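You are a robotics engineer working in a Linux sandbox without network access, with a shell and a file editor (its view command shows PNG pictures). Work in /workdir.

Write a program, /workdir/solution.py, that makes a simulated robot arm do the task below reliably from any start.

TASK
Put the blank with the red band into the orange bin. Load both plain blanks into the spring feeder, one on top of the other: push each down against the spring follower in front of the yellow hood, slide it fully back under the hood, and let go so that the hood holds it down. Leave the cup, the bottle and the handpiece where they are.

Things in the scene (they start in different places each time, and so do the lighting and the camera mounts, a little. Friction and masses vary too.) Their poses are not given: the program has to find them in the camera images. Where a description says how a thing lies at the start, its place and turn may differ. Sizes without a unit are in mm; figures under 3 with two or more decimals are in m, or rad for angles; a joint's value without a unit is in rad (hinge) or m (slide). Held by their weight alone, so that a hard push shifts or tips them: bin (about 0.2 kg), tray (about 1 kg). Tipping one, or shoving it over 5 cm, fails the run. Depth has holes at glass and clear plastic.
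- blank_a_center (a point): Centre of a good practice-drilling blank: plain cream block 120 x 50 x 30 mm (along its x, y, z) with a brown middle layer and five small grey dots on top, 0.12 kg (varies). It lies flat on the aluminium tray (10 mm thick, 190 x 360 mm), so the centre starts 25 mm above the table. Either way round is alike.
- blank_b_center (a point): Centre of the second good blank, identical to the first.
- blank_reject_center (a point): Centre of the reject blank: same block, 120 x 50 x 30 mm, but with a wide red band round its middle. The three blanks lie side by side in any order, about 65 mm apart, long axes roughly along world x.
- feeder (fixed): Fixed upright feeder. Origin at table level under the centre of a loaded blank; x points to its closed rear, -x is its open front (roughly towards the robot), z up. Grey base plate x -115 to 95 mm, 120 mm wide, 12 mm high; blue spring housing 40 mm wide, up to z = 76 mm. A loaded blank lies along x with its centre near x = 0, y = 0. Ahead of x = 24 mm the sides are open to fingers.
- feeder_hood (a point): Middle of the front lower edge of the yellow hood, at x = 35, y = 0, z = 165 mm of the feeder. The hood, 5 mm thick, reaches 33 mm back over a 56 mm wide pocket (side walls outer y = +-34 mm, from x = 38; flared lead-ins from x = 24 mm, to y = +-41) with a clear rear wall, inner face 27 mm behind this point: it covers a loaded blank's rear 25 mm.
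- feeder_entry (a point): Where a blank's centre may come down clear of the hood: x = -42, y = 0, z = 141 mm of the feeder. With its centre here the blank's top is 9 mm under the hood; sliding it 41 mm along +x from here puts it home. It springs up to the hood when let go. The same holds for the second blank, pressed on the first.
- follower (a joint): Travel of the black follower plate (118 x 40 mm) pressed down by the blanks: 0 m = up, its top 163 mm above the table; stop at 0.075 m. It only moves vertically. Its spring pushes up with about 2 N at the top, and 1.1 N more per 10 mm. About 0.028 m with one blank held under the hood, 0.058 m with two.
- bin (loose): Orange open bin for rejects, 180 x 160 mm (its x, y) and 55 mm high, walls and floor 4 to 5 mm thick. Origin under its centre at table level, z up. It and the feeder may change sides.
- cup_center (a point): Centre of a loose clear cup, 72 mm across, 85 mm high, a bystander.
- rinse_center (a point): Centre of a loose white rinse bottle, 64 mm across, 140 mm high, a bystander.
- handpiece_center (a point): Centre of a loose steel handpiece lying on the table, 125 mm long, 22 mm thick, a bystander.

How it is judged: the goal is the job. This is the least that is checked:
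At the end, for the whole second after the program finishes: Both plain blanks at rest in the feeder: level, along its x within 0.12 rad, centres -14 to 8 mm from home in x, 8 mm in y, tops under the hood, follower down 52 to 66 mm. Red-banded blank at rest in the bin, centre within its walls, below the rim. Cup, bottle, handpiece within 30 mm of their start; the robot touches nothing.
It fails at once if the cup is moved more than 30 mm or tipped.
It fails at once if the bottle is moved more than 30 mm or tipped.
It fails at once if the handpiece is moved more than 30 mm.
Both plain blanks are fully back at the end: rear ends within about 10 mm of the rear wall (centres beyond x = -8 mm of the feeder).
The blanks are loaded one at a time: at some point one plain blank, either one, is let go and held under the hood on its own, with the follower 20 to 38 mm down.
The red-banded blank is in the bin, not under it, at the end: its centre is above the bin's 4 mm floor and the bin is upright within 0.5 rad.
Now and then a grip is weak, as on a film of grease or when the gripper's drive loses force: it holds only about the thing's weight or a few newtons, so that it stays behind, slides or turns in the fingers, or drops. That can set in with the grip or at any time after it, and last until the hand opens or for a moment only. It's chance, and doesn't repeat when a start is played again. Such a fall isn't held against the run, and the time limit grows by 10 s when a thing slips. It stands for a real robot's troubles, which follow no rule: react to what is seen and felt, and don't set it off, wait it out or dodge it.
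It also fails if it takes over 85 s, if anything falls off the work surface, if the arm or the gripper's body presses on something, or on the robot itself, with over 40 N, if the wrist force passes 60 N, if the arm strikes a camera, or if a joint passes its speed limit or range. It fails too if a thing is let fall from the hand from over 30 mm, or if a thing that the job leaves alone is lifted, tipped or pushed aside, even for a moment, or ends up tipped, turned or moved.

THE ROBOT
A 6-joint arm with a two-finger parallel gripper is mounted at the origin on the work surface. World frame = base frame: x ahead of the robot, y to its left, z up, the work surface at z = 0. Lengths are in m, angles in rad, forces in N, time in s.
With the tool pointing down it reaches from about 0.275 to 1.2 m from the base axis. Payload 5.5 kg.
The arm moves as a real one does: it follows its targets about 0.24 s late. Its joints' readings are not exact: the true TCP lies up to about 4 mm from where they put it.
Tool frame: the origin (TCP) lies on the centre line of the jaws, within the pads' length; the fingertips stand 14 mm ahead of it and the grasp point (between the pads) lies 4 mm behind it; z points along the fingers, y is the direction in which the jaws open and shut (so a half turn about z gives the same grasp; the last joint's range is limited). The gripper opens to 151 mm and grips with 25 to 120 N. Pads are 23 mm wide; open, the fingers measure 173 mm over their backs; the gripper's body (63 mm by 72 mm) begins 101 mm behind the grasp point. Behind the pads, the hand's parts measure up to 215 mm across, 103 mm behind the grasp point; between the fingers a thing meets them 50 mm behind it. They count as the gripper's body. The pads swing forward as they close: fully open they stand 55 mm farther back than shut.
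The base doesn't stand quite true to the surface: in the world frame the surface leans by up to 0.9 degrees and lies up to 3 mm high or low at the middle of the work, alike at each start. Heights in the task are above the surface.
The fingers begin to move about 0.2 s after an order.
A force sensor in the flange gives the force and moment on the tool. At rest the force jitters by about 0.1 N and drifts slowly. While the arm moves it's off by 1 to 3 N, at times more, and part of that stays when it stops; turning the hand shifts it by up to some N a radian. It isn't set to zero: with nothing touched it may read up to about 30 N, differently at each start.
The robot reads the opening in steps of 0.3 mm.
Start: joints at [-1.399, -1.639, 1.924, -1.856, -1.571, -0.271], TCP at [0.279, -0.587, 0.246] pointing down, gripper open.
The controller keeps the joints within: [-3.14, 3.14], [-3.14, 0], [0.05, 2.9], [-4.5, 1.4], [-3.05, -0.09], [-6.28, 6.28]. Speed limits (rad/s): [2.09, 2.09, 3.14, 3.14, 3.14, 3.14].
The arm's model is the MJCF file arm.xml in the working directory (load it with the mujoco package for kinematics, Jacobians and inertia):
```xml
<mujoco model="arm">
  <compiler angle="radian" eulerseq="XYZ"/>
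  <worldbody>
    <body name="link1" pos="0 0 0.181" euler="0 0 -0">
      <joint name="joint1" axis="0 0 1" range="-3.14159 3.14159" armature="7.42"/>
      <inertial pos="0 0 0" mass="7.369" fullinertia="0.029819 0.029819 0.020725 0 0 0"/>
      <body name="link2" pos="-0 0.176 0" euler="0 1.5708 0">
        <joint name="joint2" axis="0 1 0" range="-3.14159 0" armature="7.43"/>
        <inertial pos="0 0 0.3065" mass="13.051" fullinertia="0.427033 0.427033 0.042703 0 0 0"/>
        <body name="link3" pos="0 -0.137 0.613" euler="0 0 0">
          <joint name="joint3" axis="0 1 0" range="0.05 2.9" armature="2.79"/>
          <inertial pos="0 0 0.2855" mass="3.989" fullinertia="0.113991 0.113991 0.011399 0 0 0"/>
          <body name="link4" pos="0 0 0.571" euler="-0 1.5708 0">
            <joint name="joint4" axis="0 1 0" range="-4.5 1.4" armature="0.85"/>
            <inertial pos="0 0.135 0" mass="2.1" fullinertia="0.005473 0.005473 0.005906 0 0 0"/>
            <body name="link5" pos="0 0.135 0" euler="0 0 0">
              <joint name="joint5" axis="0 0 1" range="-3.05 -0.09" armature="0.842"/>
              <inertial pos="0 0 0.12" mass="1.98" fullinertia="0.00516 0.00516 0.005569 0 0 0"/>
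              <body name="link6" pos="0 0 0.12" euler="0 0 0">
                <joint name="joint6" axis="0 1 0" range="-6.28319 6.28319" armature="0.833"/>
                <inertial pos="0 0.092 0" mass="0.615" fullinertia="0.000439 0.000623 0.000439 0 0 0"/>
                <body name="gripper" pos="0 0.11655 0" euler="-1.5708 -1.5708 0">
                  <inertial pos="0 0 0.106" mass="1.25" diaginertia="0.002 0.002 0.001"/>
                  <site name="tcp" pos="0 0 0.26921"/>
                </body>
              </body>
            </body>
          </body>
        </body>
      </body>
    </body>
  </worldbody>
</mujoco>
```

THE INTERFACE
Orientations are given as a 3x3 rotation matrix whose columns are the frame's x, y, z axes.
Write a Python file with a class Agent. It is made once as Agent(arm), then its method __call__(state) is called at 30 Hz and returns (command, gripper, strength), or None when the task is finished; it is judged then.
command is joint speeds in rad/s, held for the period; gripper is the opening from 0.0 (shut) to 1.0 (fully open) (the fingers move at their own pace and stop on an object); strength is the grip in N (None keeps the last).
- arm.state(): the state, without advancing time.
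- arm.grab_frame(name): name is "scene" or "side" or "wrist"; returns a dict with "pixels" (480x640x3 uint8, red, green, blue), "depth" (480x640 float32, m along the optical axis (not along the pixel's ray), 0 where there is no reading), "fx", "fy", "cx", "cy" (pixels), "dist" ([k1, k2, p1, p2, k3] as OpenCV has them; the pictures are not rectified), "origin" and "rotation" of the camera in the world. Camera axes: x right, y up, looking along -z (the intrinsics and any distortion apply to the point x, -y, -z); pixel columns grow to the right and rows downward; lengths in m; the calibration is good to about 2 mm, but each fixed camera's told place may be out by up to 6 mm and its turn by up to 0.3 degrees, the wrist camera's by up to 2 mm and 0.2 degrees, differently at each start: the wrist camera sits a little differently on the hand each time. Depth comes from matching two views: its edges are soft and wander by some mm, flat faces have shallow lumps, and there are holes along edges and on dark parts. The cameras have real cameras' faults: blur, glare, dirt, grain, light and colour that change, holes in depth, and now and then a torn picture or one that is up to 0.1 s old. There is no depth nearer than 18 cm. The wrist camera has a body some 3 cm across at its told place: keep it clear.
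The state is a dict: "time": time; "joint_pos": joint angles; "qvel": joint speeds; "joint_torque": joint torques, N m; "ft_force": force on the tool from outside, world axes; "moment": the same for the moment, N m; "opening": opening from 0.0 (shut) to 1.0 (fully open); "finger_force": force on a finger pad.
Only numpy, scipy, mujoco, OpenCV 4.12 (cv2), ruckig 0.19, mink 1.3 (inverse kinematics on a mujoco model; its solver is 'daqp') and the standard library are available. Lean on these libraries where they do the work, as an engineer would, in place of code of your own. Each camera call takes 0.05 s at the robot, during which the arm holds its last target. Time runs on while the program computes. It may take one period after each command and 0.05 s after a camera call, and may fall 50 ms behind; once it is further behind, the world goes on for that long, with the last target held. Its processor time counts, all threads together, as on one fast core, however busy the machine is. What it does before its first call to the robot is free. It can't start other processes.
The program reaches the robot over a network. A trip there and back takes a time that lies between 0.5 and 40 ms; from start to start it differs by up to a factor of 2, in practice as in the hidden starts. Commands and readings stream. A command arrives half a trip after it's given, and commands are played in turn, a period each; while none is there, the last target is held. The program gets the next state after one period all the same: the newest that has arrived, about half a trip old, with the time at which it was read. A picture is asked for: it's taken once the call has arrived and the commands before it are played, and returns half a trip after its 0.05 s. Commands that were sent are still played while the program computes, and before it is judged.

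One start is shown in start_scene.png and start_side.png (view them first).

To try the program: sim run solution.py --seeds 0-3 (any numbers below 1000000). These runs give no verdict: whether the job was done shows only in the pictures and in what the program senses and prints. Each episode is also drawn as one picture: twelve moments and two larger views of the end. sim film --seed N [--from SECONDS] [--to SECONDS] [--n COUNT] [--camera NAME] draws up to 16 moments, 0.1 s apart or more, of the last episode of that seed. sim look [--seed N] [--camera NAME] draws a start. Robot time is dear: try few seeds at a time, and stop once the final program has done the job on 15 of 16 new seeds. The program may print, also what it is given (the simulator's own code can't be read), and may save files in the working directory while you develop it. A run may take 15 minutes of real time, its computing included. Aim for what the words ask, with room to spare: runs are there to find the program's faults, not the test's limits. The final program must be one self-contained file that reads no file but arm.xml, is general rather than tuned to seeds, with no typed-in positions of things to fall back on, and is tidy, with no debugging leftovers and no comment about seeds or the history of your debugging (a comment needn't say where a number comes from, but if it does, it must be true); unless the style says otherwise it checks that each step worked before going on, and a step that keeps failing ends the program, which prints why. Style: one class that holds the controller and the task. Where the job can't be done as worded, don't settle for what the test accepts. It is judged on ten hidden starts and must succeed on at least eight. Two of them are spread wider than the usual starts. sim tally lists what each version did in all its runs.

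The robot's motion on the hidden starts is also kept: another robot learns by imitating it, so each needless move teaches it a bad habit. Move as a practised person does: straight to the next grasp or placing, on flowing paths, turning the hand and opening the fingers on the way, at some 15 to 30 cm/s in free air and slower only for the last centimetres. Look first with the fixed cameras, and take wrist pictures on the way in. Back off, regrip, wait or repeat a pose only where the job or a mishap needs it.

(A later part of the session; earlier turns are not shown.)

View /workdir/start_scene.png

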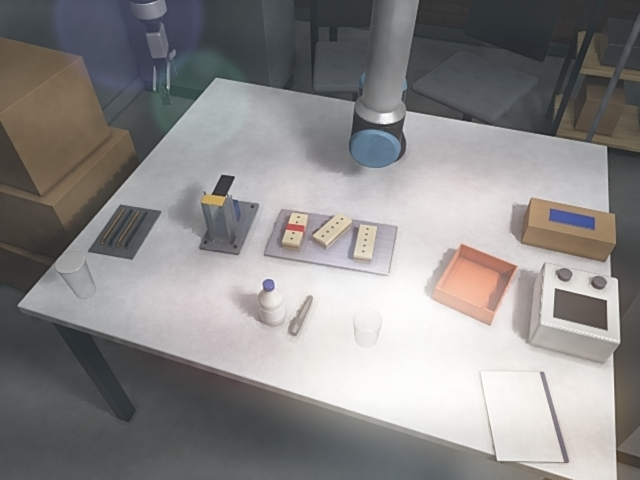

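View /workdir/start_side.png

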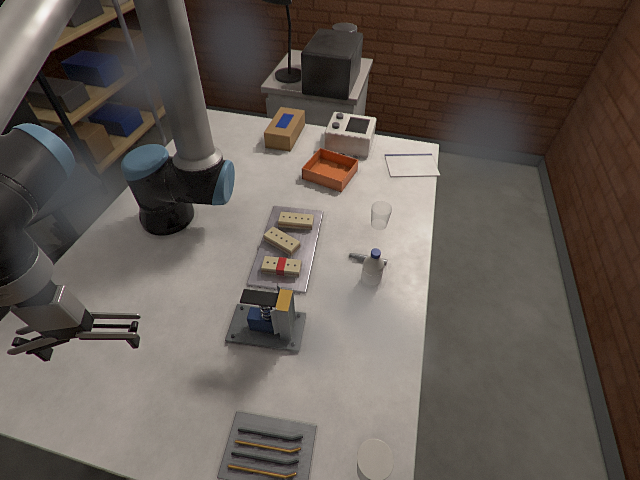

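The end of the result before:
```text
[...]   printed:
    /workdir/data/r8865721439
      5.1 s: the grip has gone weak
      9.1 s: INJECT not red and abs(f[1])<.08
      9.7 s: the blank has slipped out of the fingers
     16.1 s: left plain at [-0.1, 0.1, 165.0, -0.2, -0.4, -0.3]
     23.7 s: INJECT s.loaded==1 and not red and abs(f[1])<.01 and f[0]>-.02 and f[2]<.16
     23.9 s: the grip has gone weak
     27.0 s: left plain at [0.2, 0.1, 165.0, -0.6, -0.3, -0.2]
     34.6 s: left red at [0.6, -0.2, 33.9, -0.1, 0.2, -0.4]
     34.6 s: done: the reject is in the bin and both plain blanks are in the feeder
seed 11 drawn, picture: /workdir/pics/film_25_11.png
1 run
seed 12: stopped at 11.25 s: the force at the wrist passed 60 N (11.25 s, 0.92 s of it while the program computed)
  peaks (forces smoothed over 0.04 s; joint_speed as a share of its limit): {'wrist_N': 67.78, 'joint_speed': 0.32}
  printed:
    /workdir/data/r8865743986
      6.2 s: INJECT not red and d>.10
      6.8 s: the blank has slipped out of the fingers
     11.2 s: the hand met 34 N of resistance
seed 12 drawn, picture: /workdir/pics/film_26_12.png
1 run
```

```bash
cd /workdir; python -c "
from util import *
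for d in ('r8865865320','r8865743986'):
  print(d,(seq(f'data/{d}/fits.pkl')[-1][-1]*U).round(1));fits(d)
trace('r8865865320',43.3,45);trace('r8865743986',8,12,4)" | grep -v grip; sim film --seed 10 --from 6.8 --to 44.7 --n 16 --camera side;  sim film --seed 12 --from 6.2 --to 11.3 --n 12 --camera wrist
```

View /workdir/pics/film_27_10.png

View /workdir/pics/film_26_12.png

```text
r8865865320 [ 603.2 -334.9   -5.4   13.8    0.     0. ]
4 3.58 blank 0.05 [516.   18.   36.4 -30.    0.    0. ] [520.   10.2  34.9 -28.5  -0.2  -0.2]
5 3.74 blank 0.05 [516.   18.   36.4 -30.    0.    0. ] [520.3  10.2  35.  -28.5  -0.4  -0.5]
7 7.97 blank 0.05 [ 566.9 -346.6  189.1   12.     0.     0. ] None
7 8.07 blank 0.03 [ 566.9 -346.6  189.1   12.     0.     0. ] None
8 8.18 blank 0.05 [ 566.9 -346.6  189.1   12.     0.     0. ] None
8 8.28 blank 0.03 [ 566.9 -346.6  189.1   12.     0.     0. ] None
9 8.38 blank 0.05 [ 566.9 -346.6  189.1   12.     0.     0. ] None
9 8.47 blank 0.03 [ 566.9 -346.6  189.1   12.     0.     0. ] None
10 9.18 blank 0.05 [ 566.9 -346.6  189.1   12.     0.     0. ] None
10 9.28 blank 0.03 [ 566.9 -346.6  189.1   12.     0.     0. ] None
11 9.38 blank 0.05 [ 566.9 -346.6  189.1   12.     0.     0. ] None
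11 9.47 blank 0.03 [ 566.9 -346.6  189.1   12.     0.     0. ] None
12 9.57 blank 0.05 [ 566.9 -346.6  189.1   12.     0.     0. ] None
12 9.68 blank 0.03 [ 566.9 -346.6  189.1   12.     0.     0. ] None
13 10.68 blank 0.05 [ 566.9 -346.6  189.1   12.     0.     0. ] None
13 10.77 blank 0.03 [ 566.9 -346.6  189.1   12.     0.     0. ] None
14 10.87 blank 0.05 [ 566.9 -346.6  189.1   12.     0.     0. ] None
14 10.97 blank 0.03 [ 566.9 -346.6  189.1   12.     0.     0. ] None
15 11.07 blank 0.05 [ 566.9 -346.6  189.1   12.     0.     0. ] None
15 11.17 blank 0.03 [ 566.9 -346.6  189.1   12.     0.     0. ] None
20 13.53 blank 0.05 [ 520.3 -117.8   34.3  -18.     1.2    0. ] [ 512.4 -113.2   34.9  -14.7   -0.3    0.1]
21 13.70 blank 0.05 [ 520.3 -117.8   34.3  -18.     1.2    0. ] [ 512.8 -113.    34.9  -15.     0.1   -0.1]
27 19.20 blank 0.05 [524.3  22.2  33.2 -12.   -1.6   0. ] [521.1  22.3  35.3 -12.    0.3  -0.3]
28 19.37 blank 0.05 [524.3  22.2  33.2 -12.   -1.6   0. ] [520.8  22.6  35.2 -11.6  -0.1   0.1]
31 24.73 blank 0.05 [560.3 366.2  30.8  -6.    0.    0. ] [560.4 366.4  29.8  -6.2  -0.2  -0.3]
32 26.67 blank 0.05 [396.3 722.2  31.4  84.   -7.6   0. ] None
32 26.77 blank 0.03 [396.3 722.2  31.4  84.   -7.6   0. ] None
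33 26.87 blank 0.05 [396.3 722.2  31.4  84.   -7.6   0. ] None
33 26.97 blank 0.03 [396.3 722.2  31.4  84.   -7.6   0. ] None
34 27.07 blank 0.05 [396.3 722.2  31.4  84.   -7.6   0. ] None
34 27.17 blank 0.03 [396.3 722.2  31.4  84.   -7.6   0. ] None
35 27.27 blank 0.05 [396.3 722.2  31.4  84.   -7.6   0. ] None
35 27.36 blank 0.03 [396.3 722.2  31.4  84.   -7.6   0. ] None
36 27.46 blank 0.05 [396.3 722.2  31.4  84.   -7.6   0. ] None
36 27.56 blank 0.03 [396.3 722.2  31.4  84.   -7.6   0. ] None
37 27.66 blank 0.05 [396.3 722.2  31.4  84.   -7.6   0. ] None
37 27.76 blank 0.03 [396.3 722.2  31.4  84.   -7.6   0. ] None
38 27.86 blank 0.05 [396.3 722.2  31.4  84.   -7.6   0. ] None
38 27.96 blank 0.03 [396.3 722.2  31.4  84.   -7.6   0. ] None
39 28.29 blank 0.05 [396.3 722.2  31.4  84.   -7.6   0. ] None
39 28.39 blank 0.03 [396.3 722.2  31.4  84.   -7.6   0. ] None
40 28.49 blank 0.05 [396.3 722.2  31.4  84.   -7.6   0. ] None
40 28.59 blank 0.03 [396.3 722.2  31.4  84.   -7.6   0. ] None
41 28.69 blank 0.05 [396.3 722.2  31.4  84.   -7.6   0. ] None
41 28.79 blank 0.03 [396.3 722.2  31.4  84.   -7.6   0. ] None
42 29.36 blank 0.05 [396.3 722.2  31.4  84.   -7.6   0. ] None
42 29.45 blank 0.03 [396.3 722.2  31.4  84.   -7.6   0. ] None
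43 29.55 blank 0.05 [396.3 722.2  31.4  84.   -7.6   0. ] None
43 29.65 blank 0.03 [396.3 722.2  31.4  84.   -7.6   0. ] None
44 29.75 blank 0.05 [396.3 722.2  31.4  84.   -7.6   0. ] None
44 29.85 blank 0.03 [396.3 722.2  31.4  84.   -7.6   0. ] None
45 30.85 blank 0.05 [396.3 722.2  31.4  84.   -7.6   0. ] None
45 30.95 blank 0.03 [396.3 722.2  31.4  84.   -7.6   0. ] None
46 31.05 blank 0.05 [396.3 722.2  31.4  84.   -7.6   0. ] None
46 31.14 blank 0.03 [396.3 722.2  31.4  84.   -7.6   0. ] None
47 31.24 blank 0.05 [396.3 722.2  31.4  84.   -7.6   0. ] None
47 31.34 blank 0.03 [396.3 722.2  31.4  84.   -7.6   0. ] None
52 35.13 blank 0.05 [572.3 118.2  36.2 -18.    2.9   0. ] [565.3 120.1  35.3 -18.2   0.1  -0.1]
53 35.30 blank 0.05 [572.3 118.2  36.2 -18.    2.9   0. ] [565.  120.   35.3 -18.2  -0.1   0.3]
55 39.36 hood 0.068 [ 658.7 -327.1  164.1   12.     0.     0. ] [ 653.7 -323.2  164.5   13.6    0.     0. ]
56 39.52 hood 0.068 [ 658.7 -327.1  164.1   12.     0.     0. ] [ 653.5 -323.3  164.6   13.7    0.     0. ]
57 40.35 hood 0.068 [ 653.5 -323.3  164.6   13.7    0.     0. ] [ 653.2 -322.7  164.5   13.8    0.     0. ]
59 43.22 blank 0.05 [ 602.7 -335.1  159.6   13.8    0.     0. ] [ 603.  -335.1  159.8   13.6   -0.2   -0.2]
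60 44.45 blank 0.05 [ 572.3 -281.8   34.9   24.    -2.2    0. ] [ 563.8 -265.3   31.8   13.4   -0.4  -21.6]
61 44.62 blank 0.05 [ 572.3 -281.8   34.9   24.    -2.2    0. ] [ 565.1 -264.8   31.8   13.3   -0.3  -22. ]
r8865743986 [583.3 370.1  -3.1   3.    0.    0. ]
4 3.30 blank 0.05 [544.  -86.   34.2   6.    0.    0. ] [547.1 -81.8  36.    4.   -0.1  -0.2]
5 3.47 blank 0.05 [544.  -86.   34.2   6.    0.    0. ] [547.3 -81.9  36.2   3.8  -0.1   0.4]
11 9.44 blank 0.05 [539.3  58.1  49.1 -18.  -24.5   0. ] None
11 9.54 blank 0.03 [539.3  58.1  49.1 -18.  -24.5   0. ] [536.3  34.6  67.3 -23.5  -0.4  -0.7]
12 9.64 blank 0.05 [539.3  58.1  49.1 -18.  -24.5   0. ] [531.6  62.3  37.4   3.7  -0.1  -0.5]
13 9.81 blank 0.05 [539.3  58.1  49.1 -18.  -24.5   0. ] [531.5  62.4  37.4   3.6  -0.1  -0.6]
43.32 [ 603.7 -336.6  174.1   13.4    0.4    0.4] [-0.1  0.1 33.8] [ 0.8 -2.5 -0.6] 70.1 0.0 False
43.42 [ 603.8 -336.7  186.2   13.4    0.3    0.4] [-1.3  2.3 30.9] [ 0.3 -2.7 -0.7] 70.1 0.0 False
43.52 [ 603.7 -336.5  197.8   13.4    0.3    0.4] [-5.6 11.  21.2] [ 1.6 -2.7 -0.3] 70.1 0.0 False
43.62 [ 602.8 -334.6  207.5   13.8    0.2    0.3] [-12.1  24.   11.5] [ 1.1 -3.2  0.6] 58.9 0.0 False
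43.72 [ 599.8 -328.7  213.4   14.9   -0.1    0.3] [-16.9  33.6   5.6] [ 1.8 -4.4  0. ] 58.0 0.0 False
43.82 [ 594.7 -318.4  216.5   16.8   -0.5    0.3] [-17.2  34.3   0.2] [ 1.1 -3.9  0.1] 58.0 0.0 False
43.92 [ 588.5 -306.   217.9   19.1   -1.1    0.2] [-12.8  25.5 -11.1] [ 1.6 -2.6  0.4] 58.0 0.0 False
44.02 [ 583.1 -295.1  216.5   21.2   -1.6    0.1] [ -7.5  14.8 -26.9] [ 0.6 -1.6  1. ] 58.0 0.0 False
44.12 [ 579.6 -288.   210.2   22.6   -1.9    0. ] [ -4.    7.7 -39.6] [ 1.1 -2.1  0.8] 58.0 0.0 False
44.22 [ 577.7 -284.2  198.4   23.3   -2.1   -0. ] [ -2.2   3.9 -46.8] [ 1.5 -3.   1.7] 58.0 0.0 False
44.32 [ 576.8 -282.4  183.    23.7   -2.2   -0. ] [ -1.3   2.  -50.4] [ 1.1 -2.2  0.6] 58.0 0.0 False
44.42 [ 576.5 -281.6  165.7   23.9   -2.2   -0. ] [ -0.9   1.3 -52.1] [-0.3 -2.8  7.7] 58.0 3.4 False
44.58 [ 576.4 -281.4  136.8   24.    -2.2   -0.1] [ -0.9   1.  -42. ] [ 0.8 -1.7  8.7] 58.0 4.6 False
8.38 [542.9 249.8 201.7   3.2  -0.    0.1] [-0.  -0.3  0. ] [ 0.5 -1.7  0.3] 70.1 0.0 False
8.51 [542.9 249.6 201.7   3.2  -0.    0.1] [-0.8 -7.8 -0. ] [ 0.9 -1.2  0.1] 70.1 0.0 False
8.64 [542.8 247.3 201.7   2.9  -0.4   0.1] [ -2.9 -29.6  -0. ] [1.4 0.2 0.2] 70.1 0.0 False
8.78 [542.  236.5 201.7   1.7  -1.8   0.1] [ -5.4 -53.5  -0.3] [ 0.7  1.1 -0.2] 70.1 0.0 False
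8.91 [540.3 214.  201.9  -0.8  -4.7   0.1] [ -7.2 -66.8  -7.9] [ 0.8 -0.4  1. ] 70.1 0.0 False
9.04 [538.  183.6 199.8  -4.2  -8.7   0. ] [ -8.3 -72.2 -27.2] [ 1.8 -0.2  2.3] 70.1 0.0 False
9.18 [535.5 149.7 189.7  -8.  -13.1  -0. ] [ -8.7 -69.3 -42.4] [ 0.4 -1.9  1. ] 70.1 0.0 False
9.31 [532.9 116.  170.7 -11.8 -17.5  -0. ] [ -7.5 -51.  -48.8] [ 0.6 -1.   0.2] 70.1 0.0 False
9.44 [530.2  88.8 147.4 -14.9 -21.   -0. ] [ -5.1 -26.2 -49.8] [-0.5 -1.5  0.4] 70.1 0.0 False
9.64 [527.   69.1 115.3 -17.2 -23.6  -0. ] [ -1.9  -6.4 -31.6] [ 0.4 -1.4  0.6] 70.1 0.0 False
9.91 [525.5  63.5  89.8 -17.9 -24.4  -0. ] [-0.4 -0.8 -7.9] [ 0.4 -1.3 -0.5] 70.1 0.0 False
10.04 [525.2  63.   84.8 -18.  -24.4  -0. ] [ 0.2 -0.3 -3.4] [ 0.3 -1.2  0.5] 70.1 0.0 False
10.18 [525.   62.8  82.6 -17.7 -24.1  -0. ] [ 1.6 -0.1 -2.9] [-0.  -0.3 -0. ] 70.1 0.0 False
10.31 [525.5  62.9  80.6 -15.8 -22.   -0.2] [ 2.8 -0.1 -3.2] [ 0.2 -0.9 -0.1] 70.1 0.0 False
10.44 [527.2  62.7  78.3 -11.9 -17.7  -0.6] [ 2.8  0.1 -3.1] [-0.3 -0.5  0.6] 70.1 0.0 False
10.57 [529.2  62.5  76.1  -7.  -12.1  -0.9] [ 1.9  0.3 -5.7] [ 0.7 -0.8  0.1] 70.1 0.0 False
10.71 [530.9  62.4  73.8  -2.1  -6.6  -1. ] [  0.5   0.2 -13.8] [ 0.1 -2.1  1.6] 70.1 0.0 False
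10.84 [531.9  62.3  68.7   1.1  -2.9  -0.9] [ -0.5   0.3 -19.4] [ 1.6 -3.3  4.7] 70.1 1.9 False
10.97 [531.9  62.5  60.2   2.7  -1.2  -0.7] [ -0.4  -0.  -21.5] [ 1.6 -1.3  3.5] 70.1 1.0 False
11.11 [531.7  62.5  50.2   3.3  -0.5  -0.7] [ -0.2  -0.1 -20.4] [ 1.1 -1.1  0. ] 70.1 0.0 False
picture: /workdir/pics/part_2_10.png
picture: /workdir/pics/part_3_12.png
```

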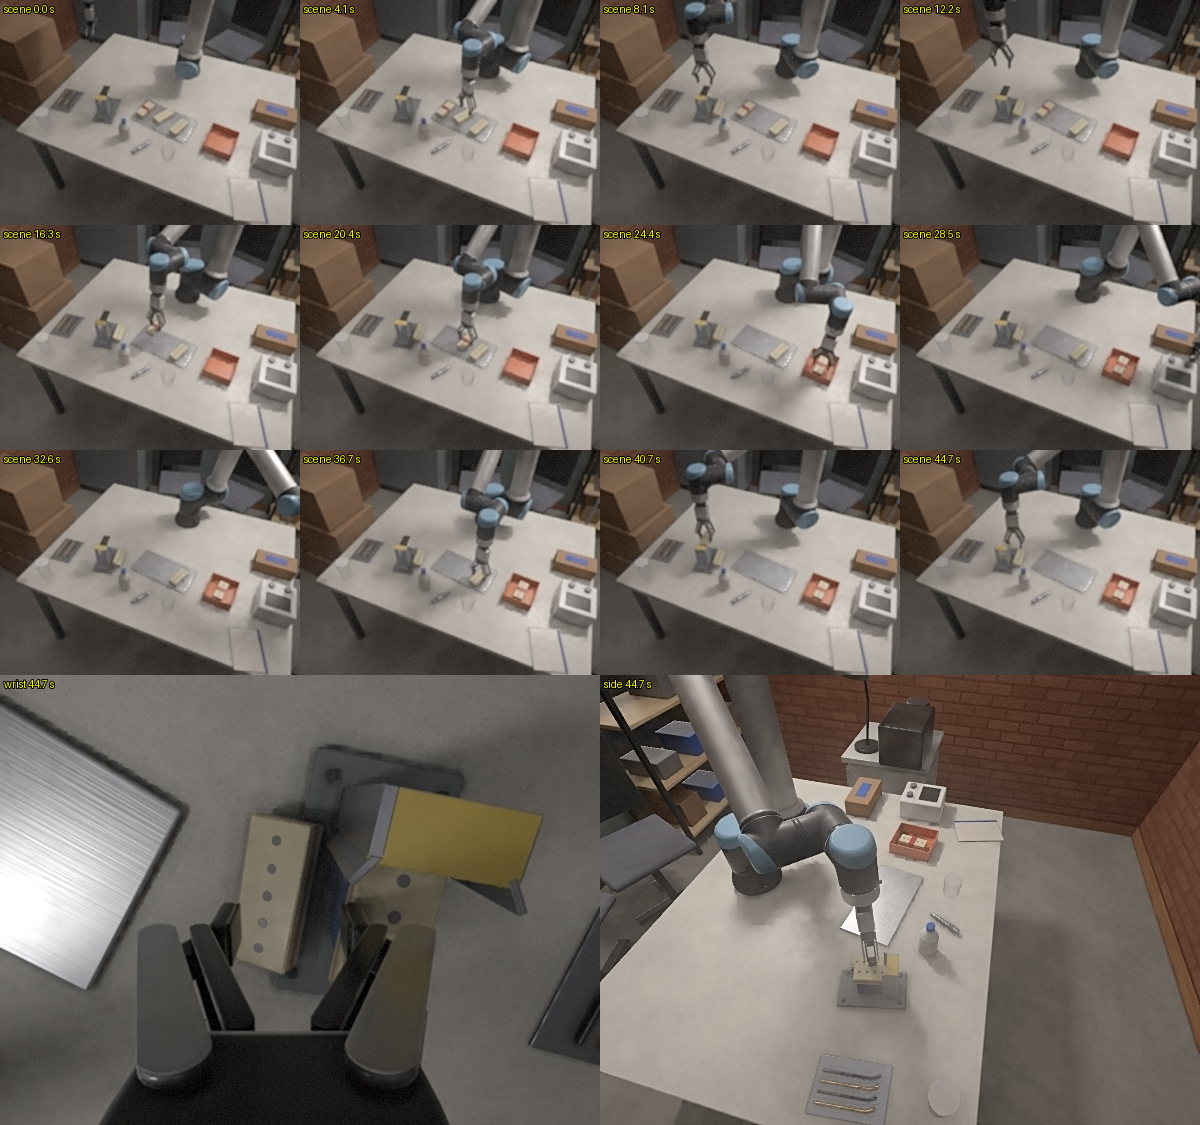

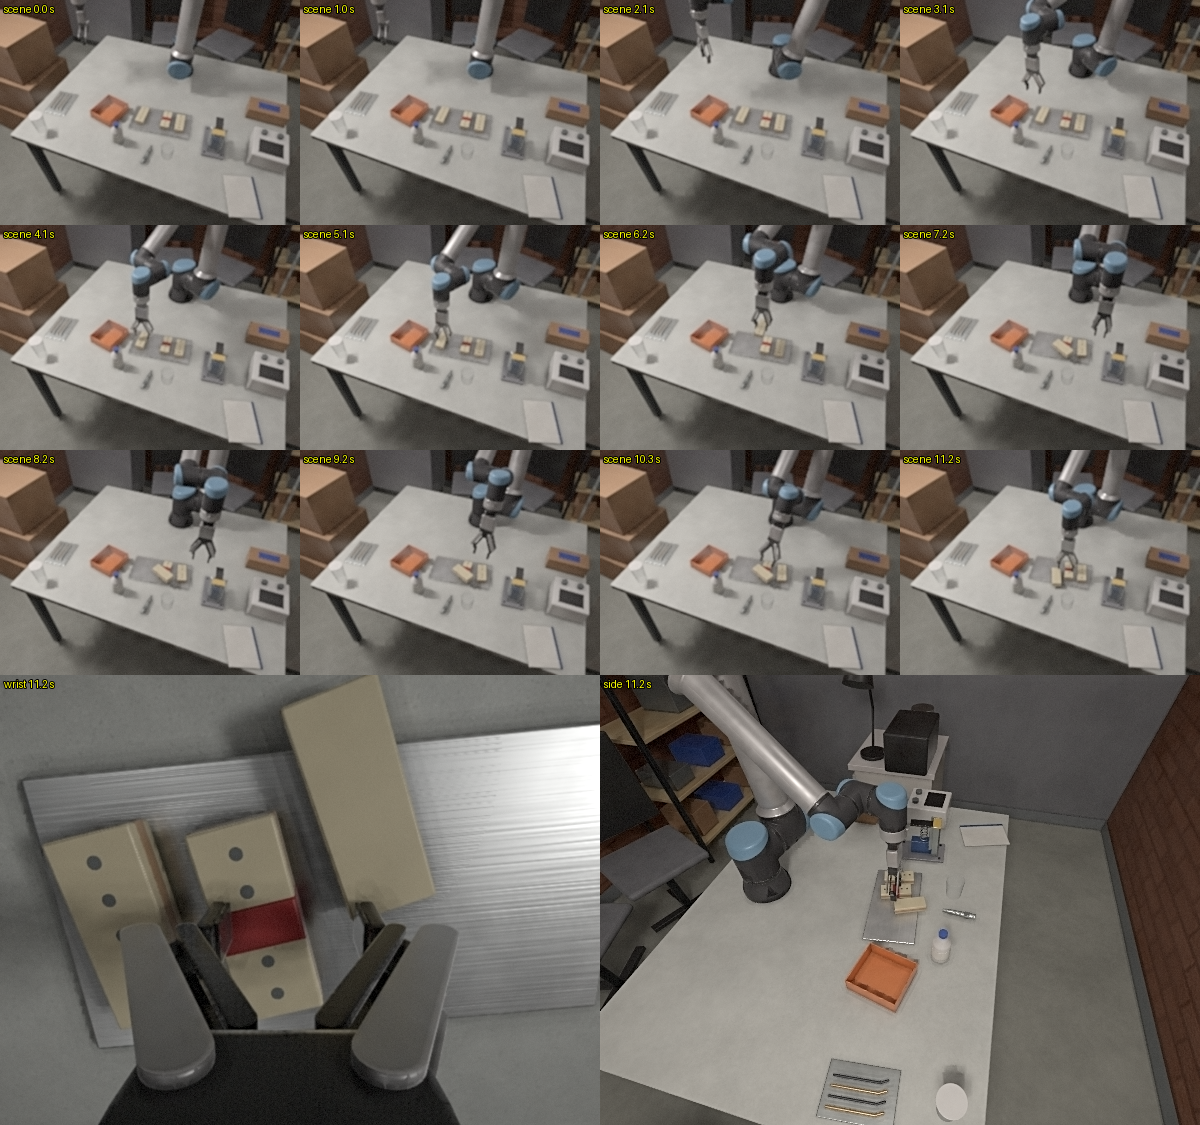

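```bash
cd /workdir; cp solution.py v1.py; python - <<'E'
from ed import edit
edit([
('    def task(self):','    def say(','''    def task(self):
        try:
            yield from self.survey()
            failures = 0
            while self.loaded < 2 or not self.binned:
                missing = len(self.blanks) < 2 - self.loaded + (not self.binned)
                blank = (yield from self.search()) if missing else self.next_blank()
                if blank is None:
                    continue
                try:
                    yield from self.put_away(blank)
                except RuntimeError as trouble:
                    failures += 1
                    self.say(trouble)
                    yield from self.recover(blank)
                    if failures >= MAX_FAILURES:
                        raise RuntimeError(f"{failures} attempts have failed, the last one because {trouble}")
            self.say("done: the reject is in the bin and both plain blanks are in the feeder")
        except RuntimeError as trouble:
            self.say(f"giving up: {trouble}")
        while self.clock < self.end_time() + 0.3:
            yield

'''),
('    def put_away(','    def next_blank','''    def put_away(self, blank):
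        if "rescue" in blank:
            yield from self.rescue(blank, **blank.pop("rescue"))
        if self.held is None:
            yield from self.pick(blank)
        if blank["red"]:
            yield from self.discard(blank)
            self.binned = True
        else:
            yield from self.load(blank)
            self.loaded += 1
        self.forget(blank)

    def forget(self, blank):
        self.blanks = [other for other in self.blanks if other is not blank]

'''),
('                total += 10 * any(other["pose"][2] > blank["pose"][2] + 0.012 for other in order[k + 1:])\n',''),
('        outline = np.array([(x, y, 0)','        x, y = self.local(blank["pose"], np.vstack','''        points = [self.cells[self.fixtures]] if blank["pose"][2] < self.feeder[2] + 0.12 else []
        points += [self.top_points(other)[:, :2] for other in others
                   if other is not blank and other["pose"][2] > blank["pose"][2] - 0.022]
'''),
('    def plan_grasp(self','''    def plan_grasp(self''','''    def top_points(self, blank):
        unit = np.mgrid[-0.5:0.5:31j, -0.5:0.5:13j, 0:1].reshape(3, -1).T
        return blank["pose"][:3] + (unit * blank["size"]) @ self.axes(blank["pose"]).T

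'''),
('''        blank["pose"], blank["size"] = yield from self.locate(
            "blank", guess, [blank["size"], ON_EDGE if blank["size"] == FLAT else FLAT], trusted=blank["seen"])
''','''        blank["pose"] = yield from self.locate("blank", guess, blank["size"], trusted=blank["seen"])
'''),
('        yield from self.settle(0.004, force_limit=12)\n','    def carry(','''        yield from self.close_on(blank, grasp, blank["size"][1])

    def close_on(self, blank, grasp, width):
        yield from self.settle(0.004, force_limit=12)
        self.opening, self.width = 0.0, width
        start = self.clock
        yield from self.wait(lambda: self.clock > start + 0.25 and self.state["finger_force"] > 0.6 * GRIP_FORCE
                             or self.clock > start + 0.9)
        if abs(self.gap() - width) > 0.006:
            raise RuntimeError(f"the fingers closed to {1000 * self.gap():.0f} mm, not on the blank's sides")
        self.held, self.grip = blank, self.relative(grasp, blank["pose"])

    def adopt_offset(self, measured, offset):
        """The fixed cameras' error is much the same everywhere, so one wrist view corrects all poses."""
        self.offset = offset
        self.table[2] += offset[2]
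        others = [blank["pose"] for blank in self.blanks if blank is not measured]
        for pose in [self.feeder, self.bin, *self.spots, *others]:
            pose[:3] += offset

'''),
('''            hood, _ = yield from self.locate("hood", self.compose(self.feeder, x=HOOD_X, z=HOOD_TOP), [HOOD_SIZE],
                                             level=True''','''            hood = yield from self.locate("hood", self.compose(self.feeder, x=HOOD_X, z=HOOD_TOP), HOOD_SIZE,
                                          level=True'''),
('    def lay_flat(','    def let_go(','''    def open_fingers(self):
        self.held, self.grip, self.opening = None, None, max(self.opening, self.width + 0.02)
        start = self.clock
        yield from self.wait(lambda: self.gap() > self.opening - 0.012 and self.state["finger_force"] < 1
                             or self.clock > start + 1)

'''),
('        yield from self.open_fingers(blank["size"][1] + 0.02)\n        height','        yield from self.open_fingers()\n        height'),
('blank["pose"], _ = yield from self.locate("released blank", place, [blank["size"]], trusted=True)','blank["pose"] = yield from self.locate("released blank", place, blank["size"], trusted=True)'),
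('    def recover(self','    def set_down(','''    def recover(self, blank):
        """Gets the blank safely out of the hand and looks for it, for a fresh grasp."""
        self.halt()
        dropped = self.held is None and self.grip is not None
        x, y, z = self.relative(self.feeder, self.hand)[:3]
        at_feeder = self.grip is not None and abs(x + 0.02) < 0.05 and abs(y) < 0.03 and not blank["red"]
        if at_feeder:
            under_hood = x + self.grip[0] > HELD_X and z < HOOD_TOP
            x = x + self.grip[0] if under_hood else min(x + self.grip[0], ENTRY_X + 0.01)
            blank["pose"] = self.compose(self.feeder, x=x, z=HOOD_UNDERSIDE if under_hood else RESTING_TOP)
        elif self.grip is not None and blank["red"] \\
                and np.linalg.norm((self.hand - self.bin)[:2]) < np.linalg.norm((self.hand - blank["pose"])[:2]):
            blank["pose"] = self.compose(self.bin, z=BIN_FLOOR + blank["size"][2])
        if self.held is not None and not self.is_under_hood(blank["pose"]):
            try:
                yield from self.set_down(blank["pose"], at_feeder)
            except RuntimeError as trouble:
                self.say(trouble)
                self.halt()
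        yield from self.open_fingers()
        below = np.linalg.norm((blank["pose"] - self.hand)[:2]) < 0.03 and not (dropped and self.hand[2] > blank["pose"][2] + 0.06)
        if not (below and (yield from self.look_below(blank, [0] if dropped else [0, HOVER, 0.13]))):
            self.forget(blank)
        elif self.is_finished(blank):
            self.withdraw()

    def look_below(self, blank, rises):
        """Looks for the blank where it should be, from higher up each time that fails."""
        for rise in rises:
            if rise > 0:
                x, y, z, yaw = self.goal()[:4]
                self.stroke([x, y, max(z, blank["pose"][2] + rise), yaw, 0, 0], LIFT_SPEED)
            yield from self.settle(0.01)
            try:
                blank["pose"] = yield from self.locate("blank", blank["pose"], blank["size"], tries=3)
            except RuntimeError:
                continue
            return np.abs(blank["pose"][4:]).max() < 0.15
        return False

    def is_finished(self, blank):
        """Counts a blank as put away if a mishap has left it where it belongs."""
        if not (self.is_in_bin(blank) if blank["red"] else self.is_home(blank)):
            return False
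        self.binned |= blank["red"]
        self.loaded += not blank["red"]
        self.forget(blank)
        return True

    def search(self):
        """Finds a fallen blank, first roughly and then from above, and returns the one to take next."""
        x, y, z, yaw = self.goal()[:4]
        self.stroke([x, y, max(z, self.table_height(self.hand[:2]) + SAFE_HEIGHT), yaw, 0, 0], LIFT_SPEED)
        reason = "the fixed cameras do not show where it has fallen"
        for attempt in range(3):
            yield from self.settle(0.005)
            spot = self.find_change(self.height_map([self.arm.grab_frame(name) for name in ("scene", "side")]))
            if spot is None:
                continue
            away = spot[:2] - self.feeder[:2]
            away *= 0.025 * (1 + attempt) / max(np.linalg.norm(away), 0.05)
            view = np.array([*(spot[:2] + away), max(self.goal()[2], spot[2] + 0.06), np.clip(yaw, -0.5, 0.5), 0, 0])
            self.stroke(self.compose(view, x=-0.065), CARRY_SPEED)
            yield from self.settle(0.002)
            seen, points = self.find_faces(spot)
            self.merge(seen)
            if any([self.is_finished(blank) for blank in seen if blank["red"]]):
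                return None
            reason = "it cannot be gripped where it lies" if seen else "the wrist camera does not make it out"
            for blank in sorted(seen, key=lambda b: np.linalg.norm((b["pose"] - spot)[:2]) - 3 * b["pose"][2]):
                plan = self.plan_rescue(blank, points)
                if plan is not None:
                    blank["rescue"] = plan
                    return blank
        raise RuntimeError(f"a blank has fallen and {reason}")

    def merge(self, seen):
        """Takes the blanks just seen, and of the others those that are least likely to be the same ones."""
        blanks = []
        for red, count in ((True, int(not self.binned)), (False, 2 - self.loaded)):
            new = [blank for blank in seen if blank["red"] == red]
            old = sorted((blank for blank in self.blanks if blank["red"] == red), reverse=True,
                         key=lambda b: min([np.linalg.norm((b["pose"] - n["pose"])[:3]) for n in new], default=1.0))
            blanks += (new + old)[:count]
        self.blanks = blanks
        seen[:] = [blank for blank in seen if any(blank is kept for kept in blanks)]

    def plan_rescue(self, blank, seen_points):
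        """A free grasp on a fallen blank and, unless that grasp will do for the job, a way to lay it on the tray."""
        size = np.array(blank["size"])
        centre = self.compose(blank["pose"], z=-size[2] / 2)
        points = np.vstack([seen_points, self.known_points(blank)])
        points = points[np.any(np.abs((points - centre[:3]) @ self.axes(centre)) > size / 2 + 0.004, axis=1)]
        must_turn = blank["size"] == ON_EDGE and not blank["red"]
        sides = [(yaw, 0.0, shift) for shift in (0.0, 0.005, -0.012, 0.03, -0.03, 0.045, -0.045) for yaw in (0, np.pi)]
        ends = [(yaw, tilt, 0.0) for tilt in ((-0.78, 0.78) if must_turn else (0.0, -0.3, 0.3, -0.6, 0.6))
                for yaw in (np.pi / 2, -np.pi / 2)]
        for yaw, tilt, shift in ends if must_turn else sides + ends:
            by_ends = abs(yaw) == np.pi / 2
            width = size[0] if by_ends else size[1]
            tips = (size[2] / 2 - 0.02) if abs(tilt) < 0.4 else 0.002
            grasp = self.compose(self.compose(centre, yaw=yaw, pitch=tilt), x=shift, z=tips + TIP_AHEAD - self.setback(width))
            if abs(grasp[3]) > (2.1 if by_ends else 1.65):
                continue
            for margin in (0.009, 0.005):
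                route = self.free_route(grasp, width, margin, points)
                if route is None:
                    continue
                plan = {"route": route, "width": width, "opening": width + 2 * margin}
                if not by_ends and abs(shift) < 0.015:
                    return {**plan, "grip": self.relative(grasp, self.compose(blank["pose"], yaw=yaw))}
                rolls = (np.pi / 2, -np.pi / 2) if blank["size"] == ON_EDGE and abs(tilt) > 0.7 else (0.0,)
                face = max((self.compose(centre, roll=roll) for roll in rolls), key=lambda f: self.axes(f)[:, 2] @ self.axes(grasp)[:, 2])
                final = FLAT if len(rolls) > 1 else blank["size"]
                grip = self.relative(grasp, self.compose(face, z=final[2] / 2))
                onward = self.route_to_tray(grip, final, width, points)
                if onward is not None:
                    return {**plan, "grip": grip, "onward": onward, "size": final}
        return None

    def route_to_tray(self, grip, size, width, points):
        for spot in sorted(self.spots, key=lambda pose: -np.linalg.norm((pose - self.feeder)[:2])):
            x, y = self.local(spot, points)
            if np.sum((np.abs(x) < 0.07) & (np.abs(y) < 0.045) & (points[:, 2] > spot[2] - 0.02)) > 10:
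                continue
            places = [self.compose(spot, z=size[2] - FLAT[2] + 0.002, yaw=yaw) for yaw in (0, np.pi)]
            for hand in sorted((self.compose(place, *self.relative(grip, np.zeros(6))) for place in places), key=lambda h: abs(h[3])):
                route = self.free_route(hand, width, 0.01, points) if abs(hand[3]) < 2.3 else None
                if route is not None:
                    return route
        return None

    @staticmethod
    def setback(opening):
        """How far the pads stand behind their place when shut."""
        return FINGER_LINK - np.sqrt(FINGER_LINK ** 2 - (opening / 2) ** 2)

    def free_route(self, grasp, width, margin, points):
        """Poses down from the safe height and then along the fingers to the grasp, if the hand touches none of the points."""
        if np.linalg.norm(self.compose(grasp, z=0.39)[:2]) < MIN_REACH:
            return None
        half, tips = width / 2 + margin, self.setback(width) - TIP_AHEAD
        points = points[np.linalg.norm(points[:, :2] - grasp[:2], axis=1) < 0.3] @ self.axes(grasp)

        def is_free(pose):
            x, y, z = (points - pose[:3] @ self.axes(grasp)).T
            camera = np.linalg.norm(np.c_[x, y, z] - self.mount["origin"] * [1, 1, 1], axis=1) < 0.035
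            x, y = np.abs(x), np.abs(y)
            fingers = (x < PAD_HALF_WIDTH + 0.002) & (y > width / 2 + 0.004) & (y < half + FINGER_THICKNESS + 0.001) & (z > tips - 0.002)
            links = (x < 0.024) & (y < half + 0.039) & (z > tips + 0.04)
            body = (x < 0.04) & (y < 0.055) & (z > 0.1) | (np.hypot(x, y) < 0.06) & (z > 0.18)
            return np.sum(fingers | links | body | camera) < 6

        for standoff in (HOVER, 0.12, 0.2):
            above = self.compose(grasp, z=standoff)
            top = np.array([*above[:2], max(above[2], self.table_height(above[:2]) + SAFE_HEIGHT), *above[3:]])
            if not all(map(is_free, np.linspace(grasp, above, 5))):
                return None
            if all(map(is_free, np.linspace(above, top, 6)[1:])):
                return [top, above, grasp]
        return None

    def known_points(self, besides):
        """Points on and in the feeder, the other fixtures and the other blanks, seen from the wrist or not."""
        stack = (-0.06, 0.024, 0.025, HOOD_UNDERSIDE - 0.06, HOOD_UNDERSIDE - 0.002) if self.loaded else (-0.06, 0.024, 0.02, 0.15, 0.163)
        boxes = [(-0.06, 0.024, 0.02, 0, 0.15), stack, (0.024, 0.068, 0.041, 0, HOOD_TOP)]
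        feeder = np.vstack([np.mgrid[x0:x1:16j, -y:y:12j, z0:z1:24j].reshape(3, -1).T for x0, x1, y, z0, z1 in boxes])
        others = self.fixtures & ~self.cells_in(self.feeder, -0.12, 0.1, 0.06)
        return np.vstack([self.feeder[:3] + feeder @ self.axes(self.feeder).T]
                         + [np.c_[self.cells[others], share * self.bare[others] + self.table_height(self.cells[others])] for share in (0.6, 1)]
                         + [self.top_points(blank) for blank in self.blanks if blank is not besides])

    def follow(self, route, speeds):
        start = self.end_time()
        for pose, speed in zip(route, speeds):
            start = self.stroke(pose, speed, start - 0.15)

    def rescue(self, blank, route, width, opening, grip, onward=None, size=None):
        self.opening = opening
        self.follow(route[:2], (LIFT_SPEED, LIFT_SPEED))
        yield from self.wait(lambda: self.clock > self.end_time() - 0.15)
        self.stroke(route[2], 0.7 * NEAR_SPEED)
        yield from self.close_on(blank, route[2], width)
        self.grip, blank["pose"] = grip, self.compose(route[2], *grip)
        if onward is None and np.linalg.norm((route[0] - route[2])[:2]) < 0.005:
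            return
        self.follow(route[1::-1], (NEAR_SPEED, LIFT_SPEED))
        if onward is None:
            yield from self.wait(lambda: self.clock > self.end_time() - 0.15)
            return
        self.follow(onward, (CARRY_SPEED, LIFT_SPEED, 0.7 * NEAR_SPEED))
        blank.update(pose=self.compose(onward[2], *grip), size=size, seen=False)
        yield from self.settle(0.002)
        yield from self.open_fingers()
        self.follow([onward[1], onward[1] + [0, 0, 0.05, 0, 0, 0]], (LIFT_SPEED, LIFT_SPEED))
        yield from self.wait(lambda: self.clock > self.end_time() - 0.15)

'''),
('self.gap() < self.held["size"][1] - 0.008','self.gap() < self.width - 0.008'),
("        self.opening = MAX_OPENING\n","        self.opening, self.width = MAX_OPENING, FLAT[1]\n"),
("        self.table = self.feeder = self.bin = self.fixtures = self.skyline = None\n","        self.table = self.feeder = self.bin = None\n        self.bare = self.fixtures = self.skyline = None\n        self.spots = []             # where the blanks lay on the tray\n"),
('    def survey_start(self):','    def table_height','''    def survey(self):
        frame = self.wrist_picture()
        axes = self.axes(self.hand)
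        self.mount = {"origin": axes.T @ (frame["origin"] - self.hand[:3]), "rotation": axes.T @ frame["rotation"]}
        frames = []
        for _ in range(4):
            frames = frames[-2:] + [self.arm.grab_frame(name) for name in ("scene", "side")]
            maps = self.height_map(frames)
            self.table = maps["table"]
            self.feeder, self.bin, self.blanks = self.find_feeder(maps), self.find_bin(maps), self.find_blanks(maps)
            if self.feeder is not None and self.bin is not None \\
                    and sorted(blank["red"] for blank in self.blanks) == [False, False, True]:
                self.spots = [blank["pose"].copy() for blank in self.blanks]
                self.map_fixtures(maps)
                return
            yield
        raise RuntimeError("the fixed cameras do not show the feeder, the bin, two plain blanks and a red-banded one")

'''),
("            keep &= (points[:, 2] < self.hand[2] - 0.02) | (np.linalg.norm(points[:, :2] - self.hand[:2], axis=1) > 0.1)\n",""),
("        if self.fixtures is None or self.offset is None:","    def cells_in",'''        return dict(zip(("height", "red", "yellow", "top", "hood", "over_top"), means), table=np.mean(planes, axis=0))

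'''),
("        self.fixtures = heights > 0.05\n","        self.fixtures = heights > 0.05\n        self.bare = heights.copy()\n        for spot in self.spots:\n            self.bare[self.cells_in(spot, -0.072, 0.072, 0.038)] = TRAY_THICKNESS\n"),
('    def find_blanks(self','    # ------------------------------------------------------------------ wrist','''    def find_blanks(self, maps):
        """The three clearest blank-sized plateaus at the height of a blank on the tray."""
        heights, top = maps["height"], TRAY_THICKNESS + FLAT[2]
        scores = self.match([(np.clip(heights, 0, top + 0.005), BLANK_PATTERN)], ALL_YAWS, 0.08)
        scores[:, cv2.blur((heights > top + 0.02).astype(np.float32), (15, 15)) > 0.1] = 0
        blanks = []
        for _ in range(15):
            pose, score = self.best_match(scores, ALL_YAWS)
            if score < 0.011 or len(blanks) == 3:
                break
            scores[:, self.cells_in(pose, -0.07, 0.07, 0.04)] = 0
            core, band = self.cells_in(pose, -0.046, 0.046, 0.013), self.cells_in(pose, -0.012, 0.012, 0.015)
            redness = np.median(maps["red"][core & ~band])
            if np.all(np.abs(np.percentile(heights[core], [15, 85]) - top) < 0.009) and redness < 0.13:
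                blanks.append({"pose": self.compose(pose, z=top), "size": FLAT, "seen": False,
                               "red": bool(maps["red"][band].mean() - redness > 0.08)})
        return blanks

    def find_change(self, maps):
        """Where most has come to stand above the bare table and the blanks known to lie on it."""
        expected = cv2.dilate(self.bare, np.ones((5, 5), np.uint8))
        for blank in self.blanks:
            top = blank["pose"][2] - self.table_height(blank["pose"][:2])
            expected[self.cells_in(blank["pose"], -0.07, 0.07, 0.035)] = top
        if self.binned:
            expected[self.cells_in(self.bin, -BIN_HALF[0], BIN_HALF[0], BIN_HALF[1])] = BIN_RIM
        on_feeder = (maps["over_top"] > 0.3) & self.cells_in(self.feeder, -0.12, 0.12, 0.08)
        change = (maps["height"] > expected + 0.013) & (maps["height"] < 0.11) | on_feeder
        change &= np.linalg.norm(self.cells, axis=2) > MIN_REACH
        change = cv2.morphologyEx(change.astype(np.uint8), cv2.MORPH_OPEN, np.ones((3, 3), np.uint8)).astype(np.float32)
        blob = (change > 0) & (np.linalg.norm(self.cells - self.cells[tuple(self.densest(change, 15))], axis=2) < 0.08)
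        if blob.sum() < 25:
            return None
        xy = self.cells[blob].mean(axis=0)
        height = RESTING_TOP if on_feeder[blob].mean() > 0.5 else maps["height"][blob].mean()
        return np.array([*xy, self.table_height(xy) + height, 0, 0, 0])

'''),
('    def locate(self','    @staticmethod\n    def intrinsics','''    def locate(self, name, guess, size, level=False, trusted=False, tries=7):
        """Takes pictures until two fits agree, since one may be torn or old; a trusted guess counts as one."""
        fits = [guess] if trusted else []
        for _ in range(tries):
            pose = self.fit_face(self.wrist_picture(), guess, size, level)
            yield from self.tick()
            if pose is not None and (level or not self.is_through_wall(pose)):
                if any(self.distance(pose, earlier) < 0.003 for earlier in fits):
                    return pose
                fits.append(pose)
            for _ in range(2):
                yield from self.tick()
        raise RuntimeError(f"the wrist camera does not find the {name}")

    def find_faces(self, spot):
        """With the hand at rest: the blanks around the spot, however they lie, and all the points seen."""
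        frames = [self.wrist_picture() for _ in range(3)]
        frame = {**frames[-1], "depth": np.ma.median(np.ma.masked_equal([f["depth"] for f in frames], 0), axis=0).filled(0)}
        points = self.cloud(frame, 3)[0]
        points = points[points[:, 2] < self.hand[2] - 0.015]
        left = points[(points[:, 2] > self.table_height(points[:, :2]) + 0.02) & (np.linalg.norm(points[:, :2] - spot[:2], axis=1) < 0.17)
                      & (points[:, 2] < spot[2] + 0.07)]
        blanks, rng = [], np.random.default_rng(0)
        for _ in range(60):
            if len(left) < 100:
                break
            distance = np.linalg.norm(left - left[rng.integers(len(left))], axis=1)
            patch = left[distance < 0.012]
            centre = patch.mean(axis=0)
            _, spread, basis = np.linalg.svd(patch - centre, full_matrices=False)
            if len(patch) < 25 or spread[2] > 0.0008 * np.sqrt(len(patch)) or abs(basis[2, 2]) < 0.65:
                continue
            for radius in (0.03, 0.07, 0.13):
                on_plane = (np.abs((left - centre) @ basis[2]) < 0.0025) & (distance < radius)
                centre = left[on_plane].mean(axis=0)
                basis = np.linalg.svd(left[on_plane] - centre, full_matrices=False)[2]
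            normal = basis[2] * np.sign(basis[2, 2])
            blank = self.face_in_plane(frame, left[on_plane], normal) if normal[2] > 0.65 else None
            if blank is None:
                left = left[~on_plane | (distance > 0.04)]
                continue
            inside = np.abs((left - self.compose(blank["pose"], z=-blank["size"][2] / 2)[:3]) @ self.axes(blank["pose"]))
            left = left[np.any(inside > np.array(blank["size"]) / 2 + 0.005, axis=1)]
            if not self.is_under_hood(blank["pose"]):
                blanks.append(blank)
        return blanks, points

    def face_in_plane(self, frame, points, normal):
        """The blank whose upper face best covers these points of one plane, if the picture bears it out."""
        cell = np.clip(np.round((points[:, :2] - MAP_ORIGIN) / CELL).astype(int), 0, np.array(MAP_SHAPE) - 1)
        layer = np.zeros(MAP_SHAPE, np.float32)
        layer[cell[:, 0], cell[:, 1]] = 1
        flat, _ = self.best_match(self.match([(layer, BLANK_PATTERN)], ALL_YAWS, 0.08, self.densest(layer, 15)), ALL_YAWS)
        centre = points.mean(axis=0)
        flat[2] = centre[2] - normal[:2] @ (flat - centre)[:2] / normal[2]
        tilt = Rotation.align_vectors([normal], [[0, 0, 1]])[0].as_matrix()
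        guess = self.pose(flat[:3], tilt @ self.axes(flat))
        x, y = ((points - guess[:3]) @ self.axes(guess))[:, :2].T
        y = y[(np.abs(x) < 0.05) & (np.abs(y) < 0.03)]
        if len(y) < 100:
            return None
        size = FLAT if np.ptp(np.percentile(y, [5, 95])) > 0.036 else ON_EDGE
        pose = self.fit_face(frame, self.compose(guess, y=np.median(y)), size)
        if pose is None:
            return None
        colour, beyond = self.sample(frame, pose, np.dstack([*np.mgrid[-0.054:0.054:37j, -0.01:0.01:9j], np.zeros((37, 9))]))
        if np.mean(beyond > 0.004) > 0.08:
            return None
        redness = np.median((colour[..., 0] - colour[..., 1]) / (colour[..., 0] + colour[..., 1] + 1), axis=1)
        return {"pose": pose, "size": size, "seen": True, "red": bool(np.median(redness[16:21]) - np.median(redness) > 0.08)}

'''),
("MAX_FAILURES = 7","SAFE_HEIGHT = 0.23              # clears everything on the table, the feeder included\nMAX_FAILURES = 7"),
("HAND_REACH = 0.08 ","TIP_AHEAD, FINGER_LINK = 0.014, 0.080\nHAND_REACH = 0.08 "),
("MAP_SHAPE = (225, 375)\n","MAP_SHAPE = (225, 375)\nALL_YAWS = np.radians(np.arange(-90, 90, 6))\nBLANK_PATTERN = [(-0.058, 0.058, 0.023, 2), (-0.070, 0.070, 0.036, -1)]\n"),
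('self.mount["origin"] * [1, 1, 1]','self.mount["origin"]'),
])
edit([("    def let_go(","""    def plan_rescue(s,blank,pts):
        r=super().plan_rescue(blank,pts)
        s.say(f"rescue red={blank['red']} {blank['size']} {(blank['pose']*[1e3,1e3,1e3,57.3,57.3,57.3]).round(0).tolist()} infeeder {(s.relative(s.feeder,blank['pose'])[:2]*1e3).round()} -> "+('None' if r is None else f"w={r['width']} o={r['opening']:.3f} grip={(r['grip']*[1e3,1e3,1e3,57.3,57.3,57.3]).round().tolist()} onward={'onward' in r}"))
        return r
    def find_faces(s,spot):
        pickle.dump({k:v for k,v in s.__dict__.items() if k in('hand','table','feeder','bin','bare','fixtures','spots','blanks','mount','loaded','binned')}|{'spot':spot,'n':s.arm.n},open(f'{s.dir}/faces{s.arm.n}.pkl','wb'))
        r=super().find_faces(spot);s.say(f'faces at {spot[:3].round(3)}: {len(r[0])} (frame {s.arm.n})');return r
    def let_go(""")],'devtail.py')
E
sed -i 's/, len(a.find_blanks.*$/)/' t4.py; OMP_NUM_THREADS=1 python t4.py | head -12;  . ./mkinj.sh
mkinj i1.py "['not red and abs(f[1])<.17 and d>.02']"
mkinj i3.py "['not red and d>.10','red and d>.12','s.loaded==1 and not red and abs(f[1])<.03']"
(sim run i1.py --seeds 10 >o1 & sim run i3.py --seeds 12 >o3; wait); cat o1 o3
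```

```text
0 0.62 [ 0.528   0.382   0.0022 -0.3142] [ 0.392  -0.338  -0.0019  0.1047] [([0.528, 0.202, -0.628], True), ([0.468, -0.026, -0.419], False), ([0.492, 0.094, -0.105], False)]
1 0.62 [ 0.596   0.354  -0.0066 -0.1571] [ 0.628  -0.31   -0.0082  0.1047] [([0.508, -0.05, 0.419], False), ([0.52, 0.178, -0.838], False), ([0.512, 0.066, -0.105], True)]
2 0.65 [ 0.572  -0.302  -0.0005 -0.1047] [ 0.528   0.414   0.0024 -0.1047] [([0.412, -0.09, -0.209], True), ([0.468, 0.118, -0.419], False), ([0.432, 0.01, -0.419], False)]
3 0.6 [ 0.524   0.406  -0.0046 -0.3142] [ 0.548  -0.326  -0.0041  0.1745] [([0.488, -0.022, 0.209], True), ([0.472, 0.098, 0.209], False), ([0.456, 0.206, -0.209], False)]
4 0.6 [ 0.5     0.298  -0.0001  0.1047] [ 0.508  -0.374  -0.0015  0.0349] [([0.616, -0.066, 0.209], True), ([0.632, -0.162, -0.419], False), ([0.584, 0.034, 0.105], False)]
5 0.6 [ 0.564  -0.318   0.0019  0.    ] [0.5    0.378  0.0026 0.1047] [([0.564, 0.13, -0.105], True), ([0.516, 0.03, -0.209], False), ([0.492, -0.09, -0.314], False)]
6 0.64 [ 0.392 -0.29  -0.002  0.   ] [ 0.444   0.41   -0.0001  0.1745] [([0.584, 0.002, 0.105], True), ([0.572, 0.094, 0.105], False), ([0.592, 0.21, -0.105], False)]
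7 0.61 [ 0.464   0.43    0.0029 -0.2094] [ 0.432  -0.374   0.0011  0.0349] [([0.612, -0.122, 0.209], True), ([0.596, 0.094, 0.105], False), ([0.58, -0.034, 0.628], False)]
8 0.61 [ 0.536  -0.346  -0.0021  0.2618] [ 0.54    0.338  -0.0032 -0.2443] [([0.468, -0.154, -0.105], True), ([0.484, 0.062, -0.105], False), ([0.488, -0.046, -0.419], False)]
9 0.62 [ 0.48    0.246   0.0007 -0.1571] [ 0.556  -0.382  -0.0023  0.1745] [([0.496, 0.058, -0.209], True), ([0.484, -0.05, -0.105], False), ([0.484, -0.186, -0.628], False)]
10 0.63 [ 0.604  -0.33   -0.0045  0.2094] [ 0.556   0.374  -0.0018 -0.1047] [([0.516, -0.11, -0.314], True), ([0.572, 0.126, -0.419], False), ([0.52, 0.018, -0.524], False)]
11 0.6 [ 0.564   0.342   0.     -0.1571] [ 0.644  -0.282  -0.0008  0.1047] [([0.42, 0.018, -0.105], True), ([0.424, -0.07, -0.209], False), ([0.42, 0.13, 0.524], False)]
seed 10: stopped at 10.65 s: the program stopped with an error, or used up its computing time (10.65 s, 0.57 s of it while the program computed)
  peaks (forces smoothed over 0.04 s; joint_speed as a share of its limit): {'wrist_N': 9.9, 'joint_speed': 0.29}
  printed:
    Traceback (most recent call last):
      File "/workdir/i1.py", line 1089, in __call__
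        r=super().__call__(st)
      File "/workdir/i1.py", line 1065, in __call__
        r=super().__call__(st)
      File "/workdir/i1.py", line 97, in __call__
        next(self.script)
        ~~~~^^^^^^^^^^^^^
      File "/workdir/i1.py", line 111, in task
        blank = (yield from self.search()) if missing else self.next_blank()
                 ^^^^^^^^^^^^^^^^^^^^^^^^
      File "/workdir/i1.py", line 376, in search
        seen, points = self.find_faces(spot)
                       ~~~~~~~~~~~~~~~^^^^^^
      File "/workdir/i1.py", line 1078, in find_faces
        r=super().find_faces(spot);s.say(f'faces at {spot[:3].round(3)}: {len(r[0])} (frame {s.arm.n})');return r
      File "/workdir/i1.py", line 886, in find_faces
        blank = self.face_in_plane(frame, left[on_plane], normal) if normal[2] > 0.65 else None
                ~~~~~~~~~~~~~~~~~~^^^^^^^^^^^^^^^^^^^^^^^^^^^^^^^
      File "/workdir/i1.py", line 903, in face_in_plane
        flat[2] = centre[2] - normal[:2] @ (flat - centre)[:2] / normal[2]
                                            ~~~~~^~~~~~~~
    ValueError: operands could not be broadcast together with shapes (6,) (3,) 
    /workdir/data/r9360200511
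      6.8 s: INJECT not red and abs(f[1])<.17 and d>.02
      7.4 s: the blank has slipped out of the fingers
seed 10 drawn, picture: /workdir/pics/film_29_10.png
1 run
seed 12: stopped at 9.84 s: the program stopped with an error, or used up its computing time (9.84 s, 0.55 s of it while the program computed)
  peaks (forces smoothed over 0.04 s; joint_speed as a share of its limit): {'wrist_N': 8.63, 'joint_speed': 0.26}
  printed:
    Traceback (most recent call last):
      File "/workdir/i3.py", line 1089, in __call__
        r=super().__call__(st)
      File "/workdir/i3.py", line 1065, in __call__
        r=super().__call__(st)
      File "/workdir/i3.py", line 97, in __call__
        next(self.script)
        ~~~~^^^^^^^^^^^^^
      File "/workdir/i3.py", line 111, in task
        blank = (yield from self.search()) if missing else self.next_blank()
                 ^^^^^^^^^^^^^^^^^^^^^^^^
      File "/workdir/i3.py", line 376, in search
        seen, points = self.find_faces(spot)
                       ~~~~~~~~~~~~~~~^^^^^^
      File "/workdir/i3.py", line 1078, in find_faces
        r=super().find_faces(spot);s.say(f'faces at {spot[:3].round(3)}: {len(r[0])} (frame {s.arm.n})');return r
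      File "/workdir/i3.py", line 886, in find_faces
        blank = self.face_in_plane(frame, left[on_plane], normal) if normal[2] > 0.65 else None
                ~~~~~~~~~~~~~~~~~~^^^^^^^^^^^^^^^^^^^^^^^^^^^^^^^
      File "/workdir/i3.py", line 903, in face_in_plane
        flat[2] = centre[2] - normal[:2] @ (flat - centre)[:2] / normal[2]
                                            ~~~~~^~~~~~~~
    ValueError: operands could not be broadcast together with shapes (6,) (3,) 
    /workdir/data/r9360192177
      6.1 s: INJECT not red and d>.10
      6.7 s: the blank has slipped out of the fingers
seed 12 drawn, picture: /workdir/pics/film_28_12.png
1 run
```

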